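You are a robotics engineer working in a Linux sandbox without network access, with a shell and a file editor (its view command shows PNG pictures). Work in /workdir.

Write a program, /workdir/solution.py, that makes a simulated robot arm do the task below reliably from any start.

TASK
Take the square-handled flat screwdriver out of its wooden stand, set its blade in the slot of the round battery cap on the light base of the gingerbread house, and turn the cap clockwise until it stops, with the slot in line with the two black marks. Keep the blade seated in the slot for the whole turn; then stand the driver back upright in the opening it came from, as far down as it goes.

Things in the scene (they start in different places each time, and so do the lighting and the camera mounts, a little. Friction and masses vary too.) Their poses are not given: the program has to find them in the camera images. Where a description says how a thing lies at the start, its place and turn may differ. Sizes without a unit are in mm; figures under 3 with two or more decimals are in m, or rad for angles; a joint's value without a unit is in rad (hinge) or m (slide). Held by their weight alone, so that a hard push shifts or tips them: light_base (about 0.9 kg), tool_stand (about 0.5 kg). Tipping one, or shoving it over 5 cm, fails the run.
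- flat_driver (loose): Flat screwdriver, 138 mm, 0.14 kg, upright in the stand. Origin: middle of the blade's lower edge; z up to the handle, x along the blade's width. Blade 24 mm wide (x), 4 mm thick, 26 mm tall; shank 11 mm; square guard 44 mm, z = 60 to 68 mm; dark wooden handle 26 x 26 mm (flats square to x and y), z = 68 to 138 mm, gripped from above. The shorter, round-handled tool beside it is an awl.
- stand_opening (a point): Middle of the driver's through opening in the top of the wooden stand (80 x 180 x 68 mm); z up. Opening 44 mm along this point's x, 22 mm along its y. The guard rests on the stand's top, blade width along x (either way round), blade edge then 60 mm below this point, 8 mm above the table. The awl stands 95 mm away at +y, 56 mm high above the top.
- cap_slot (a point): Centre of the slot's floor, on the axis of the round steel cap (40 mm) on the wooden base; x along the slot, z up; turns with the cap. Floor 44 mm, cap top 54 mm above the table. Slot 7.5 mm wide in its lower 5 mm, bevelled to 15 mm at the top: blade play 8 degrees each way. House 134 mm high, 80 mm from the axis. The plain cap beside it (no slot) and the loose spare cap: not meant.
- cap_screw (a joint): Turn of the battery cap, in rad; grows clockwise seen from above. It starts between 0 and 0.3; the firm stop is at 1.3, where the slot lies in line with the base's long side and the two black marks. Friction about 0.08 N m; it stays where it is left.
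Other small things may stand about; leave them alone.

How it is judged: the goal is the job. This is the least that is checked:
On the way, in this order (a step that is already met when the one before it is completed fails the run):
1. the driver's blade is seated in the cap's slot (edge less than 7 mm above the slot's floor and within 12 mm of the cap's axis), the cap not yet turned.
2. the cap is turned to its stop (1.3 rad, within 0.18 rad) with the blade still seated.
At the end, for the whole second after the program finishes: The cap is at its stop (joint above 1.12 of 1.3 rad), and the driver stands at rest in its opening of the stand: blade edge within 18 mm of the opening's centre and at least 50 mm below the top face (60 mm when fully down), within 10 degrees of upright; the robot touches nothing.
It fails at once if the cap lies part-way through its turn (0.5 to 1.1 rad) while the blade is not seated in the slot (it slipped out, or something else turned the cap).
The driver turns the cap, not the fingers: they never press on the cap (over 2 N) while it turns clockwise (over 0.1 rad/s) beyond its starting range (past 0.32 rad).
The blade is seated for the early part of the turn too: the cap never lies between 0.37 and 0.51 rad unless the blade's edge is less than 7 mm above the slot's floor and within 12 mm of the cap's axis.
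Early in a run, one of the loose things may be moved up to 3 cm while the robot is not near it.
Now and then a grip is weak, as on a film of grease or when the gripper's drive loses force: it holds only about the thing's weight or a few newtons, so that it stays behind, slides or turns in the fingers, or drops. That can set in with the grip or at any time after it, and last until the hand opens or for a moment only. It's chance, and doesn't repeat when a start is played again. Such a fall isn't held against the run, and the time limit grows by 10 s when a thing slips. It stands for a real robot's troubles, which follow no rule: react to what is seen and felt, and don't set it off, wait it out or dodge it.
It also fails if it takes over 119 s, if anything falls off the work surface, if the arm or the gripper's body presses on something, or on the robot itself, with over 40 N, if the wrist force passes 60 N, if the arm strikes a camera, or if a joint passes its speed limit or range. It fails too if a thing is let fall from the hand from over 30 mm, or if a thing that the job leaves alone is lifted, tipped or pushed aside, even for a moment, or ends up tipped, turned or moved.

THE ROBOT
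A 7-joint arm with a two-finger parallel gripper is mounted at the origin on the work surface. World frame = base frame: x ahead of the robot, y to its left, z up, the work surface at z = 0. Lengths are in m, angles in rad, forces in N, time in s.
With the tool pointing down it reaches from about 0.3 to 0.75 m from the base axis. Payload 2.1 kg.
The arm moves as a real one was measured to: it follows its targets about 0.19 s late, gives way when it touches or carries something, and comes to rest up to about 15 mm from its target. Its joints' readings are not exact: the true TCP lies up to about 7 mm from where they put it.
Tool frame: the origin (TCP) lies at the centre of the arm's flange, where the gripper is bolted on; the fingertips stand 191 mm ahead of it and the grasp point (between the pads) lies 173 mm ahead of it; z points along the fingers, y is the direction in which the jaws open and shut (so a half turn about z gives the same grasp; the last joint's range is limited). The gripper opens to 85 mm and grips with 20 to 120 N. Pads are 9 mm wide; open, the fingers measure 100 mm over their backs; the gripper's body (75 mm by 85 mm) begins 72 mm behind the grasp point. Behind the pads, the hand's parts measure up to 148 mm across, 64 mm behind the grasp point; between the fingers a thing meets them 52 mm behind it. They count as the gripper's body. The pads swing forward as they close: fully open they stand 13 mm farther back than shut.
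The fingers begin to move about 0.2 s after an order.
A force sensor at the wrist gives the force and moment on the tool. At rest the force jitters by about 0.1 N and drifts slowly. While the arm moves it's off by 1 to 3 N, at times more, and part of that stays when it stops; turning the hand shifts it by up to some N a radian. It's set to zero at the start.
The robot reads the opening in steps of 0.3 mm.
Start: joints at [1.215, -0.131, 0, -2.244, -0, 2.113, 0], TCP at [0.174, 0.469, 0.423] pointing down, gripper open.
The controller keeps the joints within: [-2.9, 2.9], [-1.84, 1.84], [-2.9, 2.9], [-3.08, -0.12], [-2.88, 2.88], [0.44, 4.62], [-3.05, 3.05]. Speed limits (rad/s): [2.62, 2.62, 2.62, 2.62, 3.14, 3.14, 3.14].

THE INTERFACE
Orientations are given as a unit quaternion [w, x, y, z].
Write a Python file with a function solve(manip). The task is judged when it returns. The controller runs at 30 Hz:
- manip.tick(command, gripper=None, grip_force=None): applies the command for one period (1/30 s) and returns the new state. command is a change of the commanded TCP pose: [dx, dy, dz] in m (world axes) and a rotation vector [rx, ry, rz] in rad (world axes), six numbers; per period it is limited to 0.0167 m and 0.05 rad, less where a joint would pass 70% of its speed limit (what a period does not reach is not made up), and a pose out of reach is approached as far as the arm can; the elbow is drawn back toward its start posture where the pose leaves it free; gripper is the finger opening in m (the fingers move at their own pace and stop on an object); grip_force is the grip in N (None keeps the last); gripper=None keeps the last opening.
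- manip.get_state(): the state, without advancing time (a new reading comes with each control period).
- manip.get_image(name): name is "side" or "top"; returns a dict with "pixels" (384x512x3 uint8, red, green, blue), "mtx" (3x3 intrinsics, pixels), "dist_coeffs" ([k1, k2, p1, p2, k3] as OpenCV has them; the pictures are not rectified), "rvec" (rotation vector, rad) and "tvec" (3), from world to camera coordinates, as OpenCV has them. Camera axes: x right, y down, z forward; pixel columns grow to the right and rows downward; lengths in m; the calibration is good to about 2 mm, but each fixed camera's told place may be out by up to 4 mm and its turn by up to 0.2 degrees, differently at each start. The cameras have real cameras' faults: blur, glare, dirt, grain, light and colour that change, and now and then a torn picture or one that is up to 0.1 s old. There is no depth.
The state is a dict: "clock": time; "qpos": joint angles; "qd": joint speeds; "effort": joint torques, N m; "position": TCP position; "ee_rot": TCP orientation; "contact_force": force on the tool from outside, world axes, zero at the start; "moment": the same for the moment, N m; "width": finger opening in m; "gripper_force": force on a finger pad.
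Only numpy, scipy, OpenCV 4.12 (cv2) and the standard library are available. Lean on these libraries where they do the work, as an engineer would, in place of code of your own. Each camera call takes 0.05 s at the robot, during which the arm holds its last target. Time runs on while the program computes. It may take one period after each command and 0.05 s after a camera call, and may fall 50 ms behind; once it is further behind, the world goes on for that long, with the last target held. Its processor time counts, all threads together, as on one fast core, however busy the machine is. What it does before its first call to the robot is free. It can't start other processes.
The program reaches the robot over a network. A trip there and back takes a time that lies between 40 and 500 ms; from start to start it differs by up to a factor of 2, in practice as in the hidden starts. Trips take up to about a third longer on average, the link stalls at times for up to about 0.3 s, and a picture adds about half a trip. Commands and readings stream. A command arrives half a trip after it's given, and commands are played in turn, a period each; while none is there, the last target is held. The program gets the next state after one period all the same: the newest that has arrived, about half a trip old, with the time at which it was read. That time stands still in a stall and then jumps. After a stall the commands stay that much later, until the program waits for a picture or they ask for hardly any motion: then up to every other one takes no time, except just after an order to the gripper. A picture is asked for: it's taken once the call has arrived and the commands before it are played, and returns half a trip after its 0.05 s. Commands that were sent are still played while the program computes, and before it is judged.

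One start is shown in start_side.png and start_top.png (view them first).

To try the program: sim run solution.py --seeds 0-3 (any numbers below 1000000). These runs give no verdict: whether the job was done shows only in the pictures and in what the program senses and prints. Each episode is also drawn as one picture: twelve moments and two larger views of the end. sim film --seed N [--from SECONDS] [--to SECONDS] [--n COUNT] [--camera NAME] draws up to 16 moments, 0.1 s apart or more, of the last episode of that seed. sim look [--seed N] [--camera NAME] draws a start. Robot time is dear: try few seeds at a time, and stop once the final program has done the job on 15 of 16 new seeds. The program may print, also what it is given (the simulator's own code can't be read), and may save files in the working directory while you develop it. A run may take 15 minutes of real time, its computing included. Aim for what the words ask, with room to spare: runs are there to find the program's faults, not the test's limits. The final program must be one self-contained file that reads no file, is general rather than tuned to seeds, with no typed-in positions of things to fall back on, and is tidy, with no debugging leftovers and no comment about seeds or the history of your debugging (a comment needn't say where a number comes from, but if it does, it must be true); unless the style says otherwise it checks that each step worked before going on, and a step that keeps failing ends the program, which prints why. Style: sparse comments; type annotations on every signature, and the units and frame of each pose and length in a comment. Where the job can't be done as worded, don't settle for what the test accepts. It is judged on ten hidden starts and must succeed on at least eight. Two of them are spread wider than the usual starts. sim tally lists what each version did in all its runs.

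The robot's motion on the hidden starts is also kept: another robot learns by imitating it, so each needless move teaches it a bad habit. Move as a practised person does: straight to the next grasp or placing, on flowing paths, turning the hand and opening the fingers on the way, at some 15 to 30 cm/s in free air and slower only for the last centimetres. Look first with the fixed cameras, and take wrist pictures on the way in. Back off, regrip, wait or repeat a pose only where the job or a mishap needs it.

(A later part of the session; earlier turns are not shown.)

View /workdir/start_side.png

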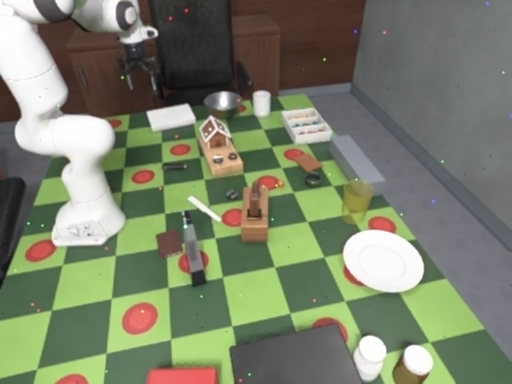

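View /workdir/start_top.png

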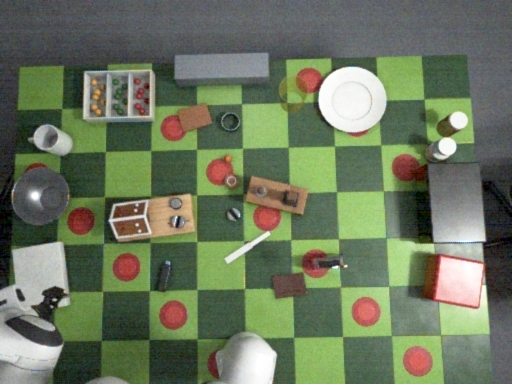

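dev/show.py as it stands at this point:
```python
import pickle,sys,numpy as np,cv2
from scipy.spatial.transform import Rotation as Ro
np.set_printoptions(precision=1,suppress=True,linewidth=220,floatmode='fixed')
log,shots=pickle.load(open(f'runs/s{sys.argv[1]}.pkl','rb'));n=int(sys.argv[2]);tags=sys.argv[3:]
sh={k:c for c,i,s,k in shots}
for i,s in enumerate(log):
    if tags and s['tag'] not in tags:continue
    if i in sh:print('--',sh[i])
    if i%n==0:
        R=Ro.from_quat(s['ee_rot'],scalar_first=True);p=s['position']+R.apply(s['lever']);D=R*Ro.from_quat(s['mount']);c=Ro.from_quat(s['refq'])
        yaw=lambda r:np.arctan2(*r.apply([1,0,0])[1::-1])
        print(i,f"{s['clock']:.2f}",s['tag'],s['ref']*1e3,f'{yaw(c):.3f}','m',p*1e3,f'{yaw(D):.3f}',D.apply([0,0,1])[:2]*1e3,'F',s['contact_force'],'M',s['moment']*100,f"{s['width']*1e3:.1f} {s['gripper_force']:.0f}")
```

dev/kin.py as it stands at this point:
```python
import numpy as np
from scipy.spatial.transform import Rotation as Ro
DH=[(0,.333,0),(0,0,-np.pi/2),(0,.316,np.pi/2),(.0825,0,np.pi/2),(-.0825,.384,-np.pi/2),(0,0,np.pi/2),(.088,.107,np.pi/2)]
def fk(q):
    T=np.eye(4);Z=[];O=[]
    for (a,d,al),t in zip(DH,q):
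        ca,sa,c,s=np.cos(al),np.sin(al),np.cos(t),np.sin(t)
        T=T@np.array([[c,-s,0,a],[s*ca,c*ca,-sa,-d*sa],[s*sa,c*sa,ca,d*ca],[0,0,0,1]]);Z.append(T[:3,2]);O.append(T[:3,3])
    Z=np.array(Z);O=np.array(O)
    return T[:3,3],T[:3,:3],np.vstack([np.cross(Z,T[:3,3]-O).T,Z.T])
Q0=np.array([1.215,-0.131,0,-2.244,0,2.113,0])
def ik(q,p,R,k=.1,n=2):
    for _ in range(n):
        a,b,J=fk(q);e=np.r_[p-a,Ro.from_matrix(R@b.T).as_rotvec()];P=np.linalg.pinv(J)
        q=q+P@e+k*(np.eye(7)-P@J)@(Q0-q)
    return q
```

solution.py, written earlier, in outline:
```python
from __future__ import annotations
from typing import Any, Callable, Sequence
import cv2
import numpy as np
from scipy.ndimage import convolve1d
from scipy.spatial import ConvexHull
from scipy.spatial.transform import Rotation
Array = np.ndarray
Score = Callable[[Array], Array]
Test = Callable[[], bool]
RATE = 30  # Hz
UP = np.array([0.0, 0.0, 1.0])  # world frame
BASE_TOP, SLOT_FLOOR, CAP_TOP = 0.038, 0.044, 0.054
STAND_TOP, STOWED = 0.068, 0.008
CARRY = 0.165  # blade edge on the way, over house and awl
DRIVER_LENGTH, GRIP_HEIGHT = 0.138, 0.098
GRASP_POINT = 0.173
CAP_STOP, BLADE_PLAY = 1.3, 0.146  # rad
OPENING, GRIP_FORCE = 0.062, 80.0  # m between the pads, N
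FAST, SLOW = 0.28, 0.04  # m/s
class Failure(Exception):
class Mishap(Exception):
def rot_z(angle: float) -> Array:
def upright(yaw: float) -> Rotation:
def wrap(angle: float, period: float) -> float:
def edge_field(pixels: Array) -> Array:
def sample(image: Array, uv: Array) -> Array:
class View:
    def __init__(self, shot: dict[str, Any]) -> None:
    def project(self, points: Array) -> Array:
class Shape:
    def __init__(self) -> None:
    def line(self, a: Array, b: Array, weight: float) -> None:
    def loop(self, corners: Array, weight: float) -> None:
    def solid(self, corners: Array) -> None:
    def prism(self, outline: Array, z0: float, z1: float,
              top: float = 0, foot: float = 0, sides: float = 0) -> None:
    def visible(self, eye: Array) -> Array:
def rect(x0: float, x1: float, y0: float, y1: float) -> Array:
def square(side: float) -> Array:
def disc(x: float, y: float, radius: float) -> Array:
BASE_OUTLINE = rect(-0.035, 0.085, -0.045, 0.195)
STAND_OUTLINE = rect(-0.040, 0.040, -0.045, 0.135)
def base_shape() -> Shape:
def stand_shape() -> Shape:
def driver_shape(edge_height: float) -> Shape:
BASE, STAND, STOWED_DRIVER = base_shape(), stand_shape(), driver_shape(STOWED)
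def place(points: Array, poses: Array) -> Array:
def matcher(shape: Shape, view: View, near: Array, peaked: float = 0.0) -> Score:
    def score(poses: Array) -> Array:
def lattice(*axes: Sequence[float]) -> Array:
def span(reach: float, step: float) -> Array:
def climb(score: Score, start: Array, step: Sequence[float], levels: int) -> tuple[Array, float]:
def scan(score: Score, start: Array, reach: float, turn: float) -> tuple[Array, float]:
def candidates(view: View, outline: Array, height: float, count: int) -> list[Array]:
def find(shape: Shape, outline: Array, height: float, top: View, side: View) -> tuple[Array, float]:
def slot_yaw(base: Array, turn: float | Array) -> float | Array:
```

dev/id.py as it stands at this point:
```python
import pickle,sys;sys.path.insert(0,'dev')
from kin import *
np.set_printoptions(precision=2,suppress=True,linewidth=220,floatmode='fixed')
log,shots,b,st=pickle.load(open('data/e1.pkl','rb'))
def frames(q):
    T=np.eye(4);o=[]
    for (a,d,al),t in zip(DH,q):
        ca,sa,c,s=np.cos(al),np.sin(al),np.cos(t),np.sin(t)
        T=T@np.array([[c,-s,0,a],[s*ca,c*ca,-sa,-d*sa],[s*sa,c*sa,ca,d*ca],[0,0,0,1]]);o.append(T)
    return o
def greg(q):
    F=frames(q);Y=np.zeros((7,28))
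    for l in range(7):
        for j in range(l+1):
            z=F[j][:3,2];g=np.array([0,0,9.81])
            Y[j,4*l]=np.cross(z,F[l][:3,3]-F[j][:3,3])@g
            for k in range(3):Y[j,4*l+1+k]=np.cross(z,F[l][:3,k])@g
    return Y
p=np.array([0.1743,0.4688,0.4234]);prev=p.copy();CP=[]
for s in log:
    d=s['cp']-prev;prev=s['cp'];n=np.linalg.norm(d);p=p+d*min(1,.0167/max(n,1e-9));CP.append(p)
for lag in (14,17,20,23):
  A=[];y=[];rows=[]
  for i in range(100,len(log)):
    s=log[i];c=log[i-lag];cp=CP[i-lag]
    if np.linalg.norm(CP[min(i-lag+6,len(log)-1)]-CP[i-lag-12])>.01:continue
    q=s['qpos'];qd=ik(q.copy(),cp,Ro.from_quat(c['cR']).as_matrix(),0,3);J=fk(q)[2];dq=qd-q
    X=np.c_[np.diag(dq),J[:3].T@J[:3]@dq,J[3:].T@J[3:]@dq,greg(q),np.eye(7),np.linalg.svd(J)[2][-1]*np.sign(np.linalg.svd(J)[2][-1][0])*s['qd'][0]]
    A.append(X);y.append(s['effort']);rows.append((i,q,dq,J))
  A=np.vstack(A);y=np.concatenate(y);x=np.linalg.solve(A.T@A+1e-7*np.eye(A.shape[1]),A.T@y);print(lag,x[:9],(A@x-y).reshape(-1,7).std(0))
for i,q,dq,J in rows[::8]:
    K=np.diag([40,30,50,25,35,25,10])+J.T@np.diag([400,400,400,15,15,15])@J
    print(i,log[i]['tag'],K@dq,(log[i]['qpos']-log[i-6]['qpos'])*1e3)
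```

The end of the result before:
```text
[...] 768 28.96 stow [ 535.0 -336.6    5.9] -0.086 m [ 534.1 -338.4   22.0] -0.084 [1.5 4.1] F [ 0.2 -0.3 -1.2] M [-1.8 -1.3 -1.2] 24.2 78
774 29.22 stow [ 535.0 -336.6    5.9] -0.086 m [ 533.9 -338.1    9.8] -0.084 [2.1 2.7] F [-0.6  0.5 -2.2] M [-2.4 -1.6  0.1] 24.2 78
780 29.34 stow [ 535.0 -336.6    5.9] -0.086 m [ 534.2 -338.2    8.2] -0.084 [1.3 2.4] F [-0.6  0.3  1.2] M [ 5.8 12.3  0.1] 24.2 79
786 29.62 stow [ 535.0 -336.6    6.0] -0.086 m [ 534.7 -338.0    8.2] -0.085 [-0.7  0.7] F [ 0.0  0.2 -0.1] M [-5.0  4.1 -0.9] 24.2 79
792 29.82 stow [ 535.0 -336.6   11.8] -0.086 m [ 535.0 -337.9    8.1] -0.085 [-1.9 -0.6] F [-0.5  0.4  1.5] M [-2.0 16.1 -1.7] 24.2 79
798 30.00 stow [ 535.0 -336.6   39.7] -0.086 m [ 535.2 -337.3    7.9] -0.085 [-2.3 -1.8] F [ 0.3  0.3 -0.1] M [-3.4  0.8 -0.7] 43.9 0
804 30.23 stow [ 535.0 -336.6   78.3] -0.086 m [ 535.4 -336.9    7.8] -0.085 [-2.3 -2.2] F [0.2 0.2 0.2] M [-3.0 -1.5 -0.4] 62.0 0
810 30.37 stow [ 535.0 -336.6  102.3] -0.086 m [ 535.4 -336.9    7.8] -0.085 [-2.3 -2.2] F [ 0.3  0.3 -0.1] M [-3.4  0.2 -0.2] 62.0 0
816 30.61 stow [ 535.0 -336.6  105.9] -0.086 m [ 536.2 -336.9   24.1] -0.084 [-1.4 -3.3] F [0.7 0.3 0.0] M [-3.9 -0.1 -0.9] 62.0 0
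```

```bash
cd /workdir; cat > dev/fits.py <<'E'
import pickle,sys;sys.path.insert(0,'.')
from solution import *
np.set_printoptions(precision=1,suppress=True,linewidth=220,floatmode='fixed')
rows=[]
for seed in sys.argv[1:]:
    log,shots=pickle.load(open(f'runs/s{seed}.pkl','rb'))
    V=[View(i) for c,i,s,k in shots];sc=Scene(V[0],V[1]);print('seed',seed,sc.base*1e3,sc.stand*1e3,sc.side_bias*1e3);ims=[]
    for (c,i,s,k),v in zip(shots,V):
        bias=sc.top_bias if c=='top' else sc.side_bias;o=[];im=v.pixels[...,::-1].copy();im=cv2.resize(im,None,fx=5,fy=5,interpolation=cv2.INTER_CUBIC)
        for sh,p in((BASE,sc.base),(STAND,sc.stand)):
            q,f=scan(matcher(sh,v,p,.2),p+bias,.036,.2);o+=[(q-p-bias)*1e3,round(f,2)]
        print(c,round(s['clock'],1),s['tag'],*o)
        if c=='side' and s['tag'] in('fetch','seat'):
            R=Rotation.from_quat(s['ee_rot'],scalar_first=True);p=s['position']+R.apply(s['lever']);D=R*Rotation.from_quat(s['mount'])
            sh=driver_shape(0);sh.prism(rect(-.012,.012,-.002,.002),0,.026,0,1,1);pts=sh.points[sh.visible(D.inv().apply(v.eye-p))]
            u=v.project(p+[0,0,.06]+bias*[1,1,0]).astype(int)*5;raw=im.copy()
            for x in v.project(D.apply(pts)+p+bias*[1,1,0]):cv2.circle(im,tuple(((x+.5)*5-.5).round().astype(int)),1,(0,0,255),-1)
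            for j in(raw,im):
                j=cv2.copyMakeBorder(j,300,300,300,300,0)[u[1]+300-200:u[1]+300+220,u[0]+300-140:u[0]+300+140];ims.append((255*(j/max(np.percentile(j,99),1)).clip(0,1)**.7).astype(np.uint8))
    rows.append(np.hstack((ims+[ims[0]*0]*6)[:6]))
cv2.imwrite('/tmp/a.png',np.vstack(rows))
E
python dev/fits.py 1 2; python dev/show.py 2 6 turn
```

View /tmp/a.png

```text
seed 1 [613.9 165.7 442.7] [ 529.8 -338.8  -86.0] [ 1.3 -7.4  0.0]
top 0.4 survey [-0.0  0.4  0.0] 1.05 [-0.4  0.0 -5.0] 0.86
side 1.1 survey [ 0.4  0.0 -5.0] 0.69 [ -0.7   0.4 -15.0] 0.71
side 5.9 fetch [ 19.1   3.4 -75.0] 0.3 [-0.7 -0.4  0.0] 0.68
side 8.3 fetch [ 41.6  12.8 155.0] 0.19 [-0.8 -0.0 20.0] 0.58
side 12.8 seat [ 24.0 -12.7  -5.0] 0.55 [ 0.0  0.4 -5.0] 0.65
top 31.3 run [ 16.5 -13.5 -60.0] 1.05 [  36.4  -24.0 -110.0] 0.15
side 31.9 run [ 16.5 -19.5 -80.0] 0.3 [-0.4 -0.0  0.0] 0.68
seed 2 [ 559.3 -296.2 -412.7] [ 512.8  296.5 -442.7] [-0.9  1.6  0.0]
top 0.6 survey [0.0 0.4 0.0] 1.06 [ 0.0 -0.4  5.0] 0.69
side 1.4 survey [ 0.4  0.0 10.0] 0.97 [-1.1 -2.6 20.0] 0.72
side 4.7 fetch [15.0 10.5  5.0] 0.98 [-1.1 -2.6 20.0] 0.71
side 7.3 fetch [15.0 10.5  5.0] 0.99 [-0.8 -2.2 10.0] 0.65
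side 12.4 seat [15.8 10.1 10.0] 0.65 [-1.5 -2.3 30.0] 0.53
top 34.9 run [ 12.4  10.1 -50.0] 1.01 [ 1.1  3.0 15.0] 0.29
side 35.7 run [ 12.4  10.1 -40.0] 0.98 [-1.5 -2.6 20.0] 0.69
480 20.48 turn [ 568.7 -291.1   44.0] -0.887 m [ 567.8 -287.5   44.3] -0.885 [ 1.7 -4.1] F [-0.6 -0.0  3.8] M [ 9.3 15.6 -0.6] 24.2 79
486 20.59 turn [ 568.7 -290.9   44.0] -0.942 m [ 567.8 -287.5   44.3] -0.885 [ 1.6 -4.2] F [-0.7 -0.1  3.7] M [10.6 16.7  0.4] 24.2 79
492 20.88 turn [ 568.6 -290.5   44.0] -1.069 m [ 567.8 -287.5   44.3] -0.885 [ 1.6 -4.4] F [-0.6  0.0  3.8] M [10.6 17.0 -0.5] 24.2 79
498 21.07 turn [ 568.4 -290.1   44.0] -1.214 m [ 567.8 -287.5   44.3] -0.884 [ 1.6 -4.4] F [-0.7 -0.0  3.9] M [ 9.9 17.1  0.2] 24.2 79
504 21.23 turn [ 568.3 -289.6   44.0] -1.361 m [ 567.8 -287.5   44.3] -0.884 [ 1.6 -4.4] F [-0.8  0.0  3.9] M [12.3 17.4  0.2] 24.2 79
510 21.41 turn [ 568.2 -289.2   44.0] -1.509 m [ 567.8 -287.5   44.3] -0.905 [ 1.6 -4.4] F [-0.2  0.2  3.5] M [23.4  3.4  0.2] 24.2 79
516 21.68 turn [ 568.1 -288.7   44.0] -1.656 m [ 567.5 -288.1   44.3] -1.035 [ 1.7 -4.0] F [-2.7 -0.6  5.3] M [ 8.9 63.0  5.3] 24.2 79
522 21.88 turn [ 568.0 -288.3   44.0] -1.802 m [ 567.5 -287.8   44.3] -1.169 [ 2.4 -2.8] F [-2.1  0.3  7.7] M [77.7 94.0 10.2] 24.2 79
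528 22.05 turn [ 567.9 -287.8   44.0] -1.942 m [ 567.8 -286.8   44.3] -1.293 [ 3.6 -0.8] F [-2.4  1.4  7.8] M [86.5 92.2 10.1] 24.2 79
534 22.26 turn [ 567.8 -287.5   44.0] -2.048 m [ 568.2 -285.5   44.3] -1.446 [ 3.4 -1.3] F [-2.3  1.0  6.5] M [92.7 71.0  9.9] 24.2 79
540 22.46 turn [ 567.8 -287.5   44.0] -2.103 m [ 568.7 -284.4   44.3] -1.594 [ 2.9 -2.2] F [-1.5  1.4  5.4] M [83.7 32.1  9.5] 24.2 79
546 22.67 turn [ 567.8 -287.5   44.0] -2.136 m [ 569.1 -283.2   44.3] -1.746 [ 2.4 -3.1] F [0.3 1.0 3.0] M [ 61.6 -33.1   9.9] 24.2 79
552 22.88 turn [ 567.8 -287.5   44.0] -2.144 m [ 570.0 -282.3   44.3] -1.893 [ 0.7 -3.2] F [0.3 1.6 2.9] M [ 64.3 -49.4   9.6] 24.2 79
558 23.07 turn [ 567.8 -287.5   44.0] -2.144 m [ 570.8 -281.7   44.2] -2.002 [-0.8 -2.8] F [0.5 1.8 2.1] M [ 65.6 -58.6   9.4] 24.2 79
564 23.25 turn [ 567.8 -287.5   44.0] -2.144 m [ 571.2 -281.4   44.2] -2.067 [-1.7 -2.6] F [1.4 1.6 2.4] M [ 76.8 -70.9   9.7] 24.2 79
570 23.47 turn [ 567.8 -287.5   44.0] -2.144 m [ 571.5 -281.3   44.3] -2.112 [-2.3 -2.3] F [1.5 1.9 2.6] M [ 85.7 -80.1   8.9] 24.2 79
576 23.64 turn [ 567.8 -287.5   44.0] -2.144 m [ 571.6 -281.3   44.3] -2.128 [-2.5 -2.2] F [1.4 1.8 2.5] M [ 79.0 -78.3   8.1] 24.2 79
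582 23.82 turn [ 567.8 -287.5   44.0] -2.144 m [ 571.7 -281.3   44.3] -2.133 [-2.6 -2.1] F [1.4 1.8 2.5] M [ 83.8 -81.4   8.6] 24.2 79
588 24.05 turn [ 567.8 -287.5   44.0] -2.144 m [ 571.7 -281.3   44.3] -2.135 [-2.7 -2.2] F [1.1 1.3 2.6] M [ 62.0 -68.1   8.4] 24.2 79
594 24.24 turn [ 567.8 -287.5   44.0] -2.145 m [ 571.7 -281.2   44.2] -2.136 [-2.9 -2.6] F [0.9 1.2 3.5] M [ 53.4 -57.0   8.3] 24.2 79
600 24.48 turn [ 567.8 -287.5   44.0] -2.149 m [ 571.8 -281.2   44.2] -2.137 [-4.0 -4.7] F [0.7 0.8 3.9] M [ 46.9 -49.5   8.2] 24.2 79
606 24.68 turn [ 567.8 -287.5   44.0] -2.161 m [ 571.8 -281.2   44.2] -2.138 [-4.8 -6.3] F [0.7 0.7 3.7] M [ 43.5 -48.4   7.6] 24.2 79
612 24.75 turn [ 567.8 -287.5   44.0] -2.176 m [ 571.8 -281.2   44.2] -2.138 [-4.9 -6.5] F [0.6 0.8 3.6] M [ 43.0 -47.6   8.5] 24.2 79
618 25.06 turn [ 567.8 -287.5   44.0] -2.190 m [ 571.8 -281.2   44.3] -2.139 [-5.0 -6.5] F [0.7 0.7 3.5] M [ 41.4 -48.6   9.0] 24.2 79
624 25.26 turn [ 567.8 -287.5   44.0] -2.204 m [ 571.8 -281.2   44.3] -2.142 [-5.0 -6.6] F [0.9 0.7 3.2] M [ 40.9 -49.6   9.4] 24.2 79
630 25.42 turn [ 567.8 -287.5   44.0] -2.219 m [ 571.9 -281.1   44.3] -2.149 [-5.2 -6.7] F [0.7 0.9 3.2] M [ 41.2 -50.5   8.0] 24.2 79
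636 25.63 turn [ 567.8 -287.5   44.0] -2.233 m [ 572.0 -281.1   44.3] -2.163 [-5.4 -6.7] F [0.7 0.8 3.5] M [ 40.8 -52.5   8.3] 24.2 79
642 25.88 turn [ 567.8 -287.5   44.0] -2.248 m [ 572.1 -281.0   44.3] -2.180 [-5.6 -6.7] F [0.9 0.7 3.1] M [ 41.7 -54.1  10.4] 24.2 79
648 26.00 turn [ 567.8 -287.5   44.0] -2.262 m [ 572.2 -281.0   44.3] -2.188 [-5.7 -6.7] F [1.0 0.8 3.3] M [ 41.5 -54.6  14.3] 24.2 79
654 26.15 turn [ 567.8 -287.5   44.0] -2.277 m [ 572.2 -280.9   44.3] -2.197 [-5.7 -6.6] F [0.8 0.9 3.0] M [ 41.7 -54.5  18.8] 24.2 79
```

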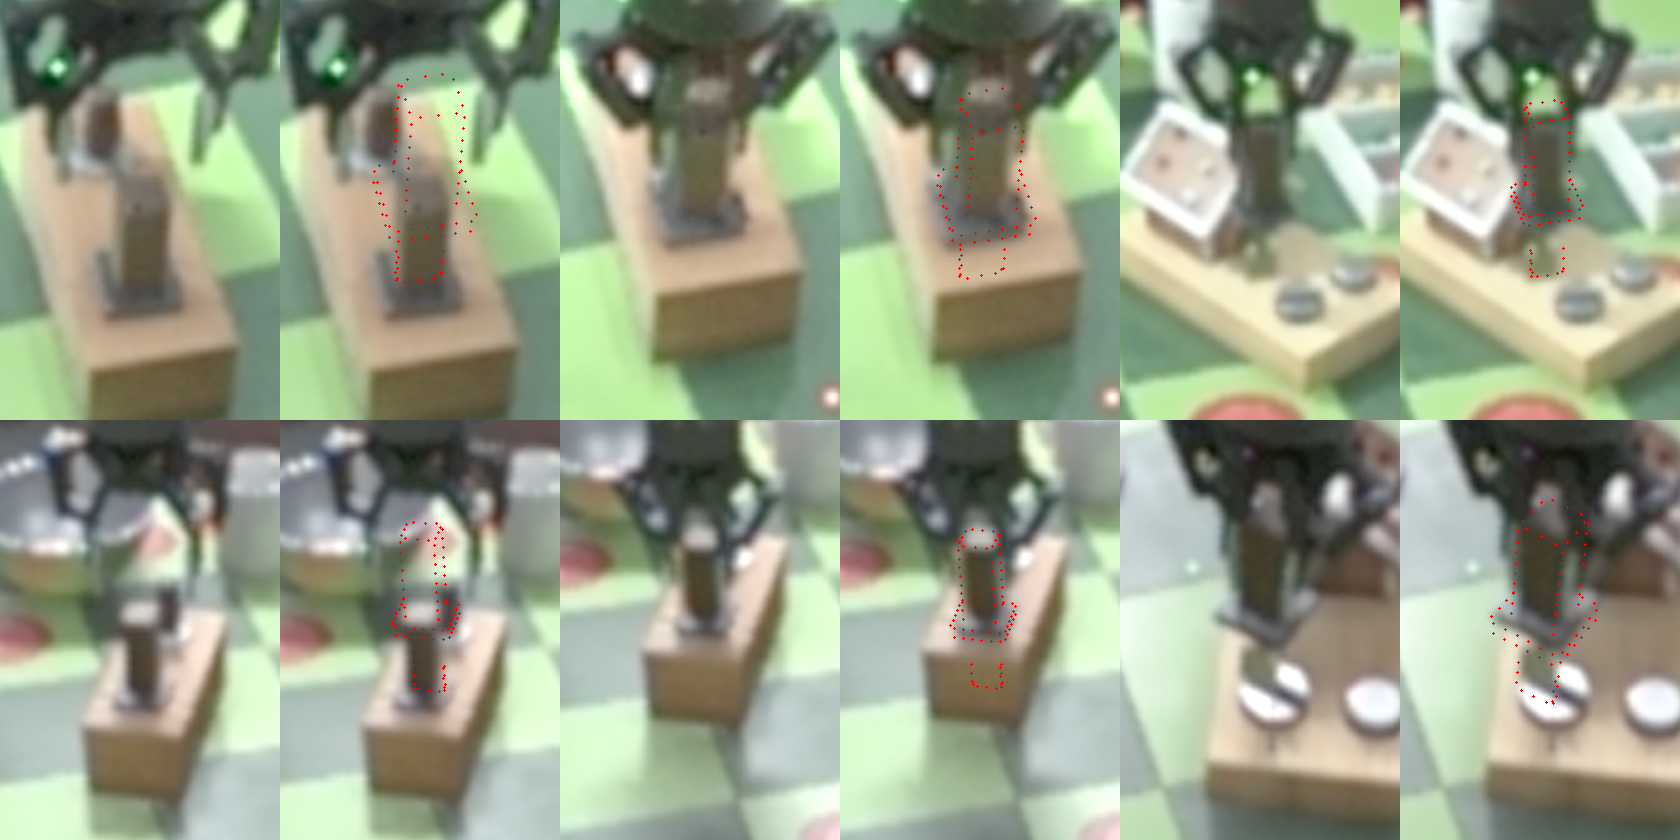

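```bash
cd /workdir; cat > dev/held.py <<'E'
import pickle,sys;sys.path.insert(0,'.')
from solution import *
np.set_printoptions(precision=1,suppress=True,linewidth=220,floatmode='fixed')
def drv(h,blade,handle,top):
    s=Shape()
    s.prism(square(0.044), h + 0.060, h + 0.068, top=1, foot=1,sides=1)
    s.prism(square(0.026), h + 0.068, h + .138, top=top, sides=handle)
    if blade:
        s.prism(rect(-.012,.012,-.002,.002),h,h+.026)
        s.loop(np.array([[-.012,0,h],[.012,0,h],[.012,0,h+.026],[-.012,0,h+.026]]),blade);s.solids.pop()
    return s
def tip(s):
    R=Rotation.from_quat(s['ee_rot'],scalar_first=True);p=s['position']+R.apply(s['lever']);D=R*Rotation.from_quat(s['mount'])
    return p,np.arctan2(*D.apply([1,0,0])[1::-1])
for seed in sys.argv[1:]:
    log,shots=pickle.load(open(f'runs/s{seed}.pkl','rb'))
    V=[View(i) for c,i,s,k in shots];sc=Scene(V[0],V[1])
    for (c,i,s,k),v in zip(shots,V):
        if c=='side' and s['tag']=='seat':
            p,y=tip(s);b,f=scan(matcher(BASE,v,sc.base,.3),sc.base+sc.side_bias,.036,0);b=b-sc.side_bias
            t=[l for l in log if l['tag']=='turn'][0];q,_=tip(t);ys=np.array([-np.sin(y),np.cos(y)])
            print(seed,'needed across',round((b[:2]-q[:2])@ys*1e3,1))
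            for a in((0,1,1),(1,1,1),(1,.3,.5),(2,.3,1),(0,0,0)):
                n=np.r_[p[:2],y]+sc.side_bias
                r,f=scan(matcher(drv(p[2],*a),v,n,.5),n,.012,0);print('  ',a,(r-n)[:2]*1e3,round((r-n)[:2]@ys*1e3,1),round(f,2))
    T=[l for l in log if l['tag'] in('turn','stow')][:220]
    print(' '.join(f"{tip(l)[1]:.2f}:{l['moment'][2]*100:.0f}" for l in T[20:48]))
E
python dev/held.py 1 2
```

```text
1 needed across -6.9
   (0, 1, 1) [ -3.0 -14.6] -14.8 0.51
   (1, 1, 1) [-3.7 -9.8] -9.9 0.45
   (1, 0.3, 0.5) [-3.8 -9.8] -9.9 0.39
   (2, 0.3, 1) [-4.1 -6.0] -6.2 0.39
   (0, 0, 0) [ -1.5 -14.6] -14.7 0.45
-0.05:-1 -0.05:-0 -0.05:1 -0.05:1 -0.06:0 -0.07:1 -0.08:0 -0.09:1 -0.11:1 -0.12:1 -0.13:1 -0.14:1 -0.16:2 -0.18:2 -0.23:1 -0.25:2 -0.28:10 -0.31:10 -0.33:10 -0.35:10 -0.37:11 -0.39:10 -0.42:10 -0.43:11 -0.45:11 -0.47:11 -0.50:11 -0.55:11
2 needed across 6.1
   (0, 1, 1) [3.7 6.0] 6.7 0.59
   (1, 1, 1) [3.0 5.6] 5.9 0.62
   (1, 0.3, 0.5) [3.0 5.6] 5.9 0.63
   (2, 0.3, 1) [2.3 6.0] 5.6 0.64
   (0, 0, 0) [4.9 5.6] 7.3 0.62
-0.88:0 -0.88:0 -0.88:-0 -0.88:-0 -0.88:0 -0.88:0 -0.88:0 -0.88:0 -0.88:0 -0.88:1 -0.89:0 -0.89:1 -0.90:1 -0.91:0 -0.94:3 -0.95:4 -0.97:5 -0.99:6 -1.01:5 -1.04:5 -1.06:5 -1.08:10 -1.10:10 -1.12:10 -1.15:10 -1.17:10 -1.19:10 -1.21:10
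```

```bash
cd /workdir; cat > dev/fric.py <<'E'
import pickle,sys;sys.path.insert(0,'dev')
from kin import *
src=open('dev/id.py').read();exec(src[src.index('def frames'):src.index('p=np.array([0.17')])
np.set_printoptions(precision=2,suppress=True,linewidth=220,floatmode='fixed')
for seed in sys.argv[1:]:
    log,shots=pickle.load(open(f'runs/s{seed}.pkl','rb'));A=[];y=[]
    for a,s,b in zip(log,log[2:],log[4:]):
        if b['clock']-a['clock']<.05 or abs(s['contact_force']).max()>2.5:continue
        acc=(b['qd']-a['qd'])/(b['clock']-a['clock'])
        if abs(acc).max()>.5:continue
        held=s['width']<.03;J=fk(s['qpos'])[2];m=(abs(s['qd'])>.004)&(abs(s['qd'])<.5)
        X=np.c_[np.diag(np.sign(s['qd'])),np.diag(s['qd']),greg(s['qpos'])]
        A.append(X[m]);y.append((s['effort']-held*1.4*J[2])[m])
    A=np.vstack(A);y=np.concatenate(y);x=np.linalg.solve(A.T@A+1e-5*np.eye(A.shape[1]),A.T@y);print(seed,x[:7],x[7:14],(A@x-y).std().round(2))
    for c,i,s,k in shots[2:]:
        q=s['qpos'];J=fk(q)[2];K=np.diag([40,30,50,25,35,25,10])+J.T@np.diag([400,400,400,15,15,15])@J
        qd=ik(s['qref'].copy(),s['cp'],Ro.from_quat(s['cR']).as_matrix(),0,4)
        if s['tag']!='run':print('   ',s['tag'],'tau',K@(qd-q),'sl',s['sliding'],'qerr',(q-s['qref'])*1e3)
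E
python dev/fric.py 1 2
```

```text
1 [1.05 1.31 0.54 0.83 0.71 0.39 0.37] [-0.88  1.33  0.73  0.90  1.10  1.54 -0.07] 0.29
    fetch tau [ 2.97 -1.22 -5.56  0.11  1.57  0.41 -0.14] sl [-1.00 -1.00  1.00 -1.00 -1.00  1.00  1.00] qerr [-80.49  -5.80  93.91   0.67 -47.21  14.08  32.42]
    fetch tau [ 3.07 -1.61 -5.17 -0.52  1.24  0.43 -0.05] sl [-1.00 -1.00  1.00 -1.00 -1.00  1.00  1.00] qerr [-78.59   1.37  87.41   5.21 -42.39   9.75  29.44]
    seat tau [ 2.02 -1.51 -2.06  0.00  0.26  0.73  0.00] sl [ 1.00  0.99 -1.00 -1.00  0.27  1.00  0.17] qerr [-41.51  16.71  44.60  11.52 -14.08   2.61  10.15]
2 [0.89 1.24 0.60 0.88 0.59 0.52 0.36] [-0.04 -0.04  0.14  0.57  0.30  1.06 -0.07] 0.39
    fetch tau [-0.23 -0.68  0.44 -0.42  0.61  0.60 -0.10] sl [-1.00  0.95  1.00 -1.00 -0.11  1.00 -0.23] qerr [ 4.53 15.97 -5.64  9.46 -5.60  4.29 -1.62]
    fetch tau [ 0.44 -0.49  0.26 -0.49 -0.31  0.53  0.31] sl [-1.00  0.66  1.00 -1.00 -1.00  1.00  1.00] qerr [ 1.41 11.43 -3.93  5.58  1.00  6.67 -3.98]
    seat tau [-0.24 -1.75 -0.71  0.17 -0.10  0.74  0.18] sl [-1.00  0.76  1.00 -1.00 -1.00  1.00  1.00] qerr [-0.79 16.29  2.22 10.87 -1.58  4.06  0.13]
```

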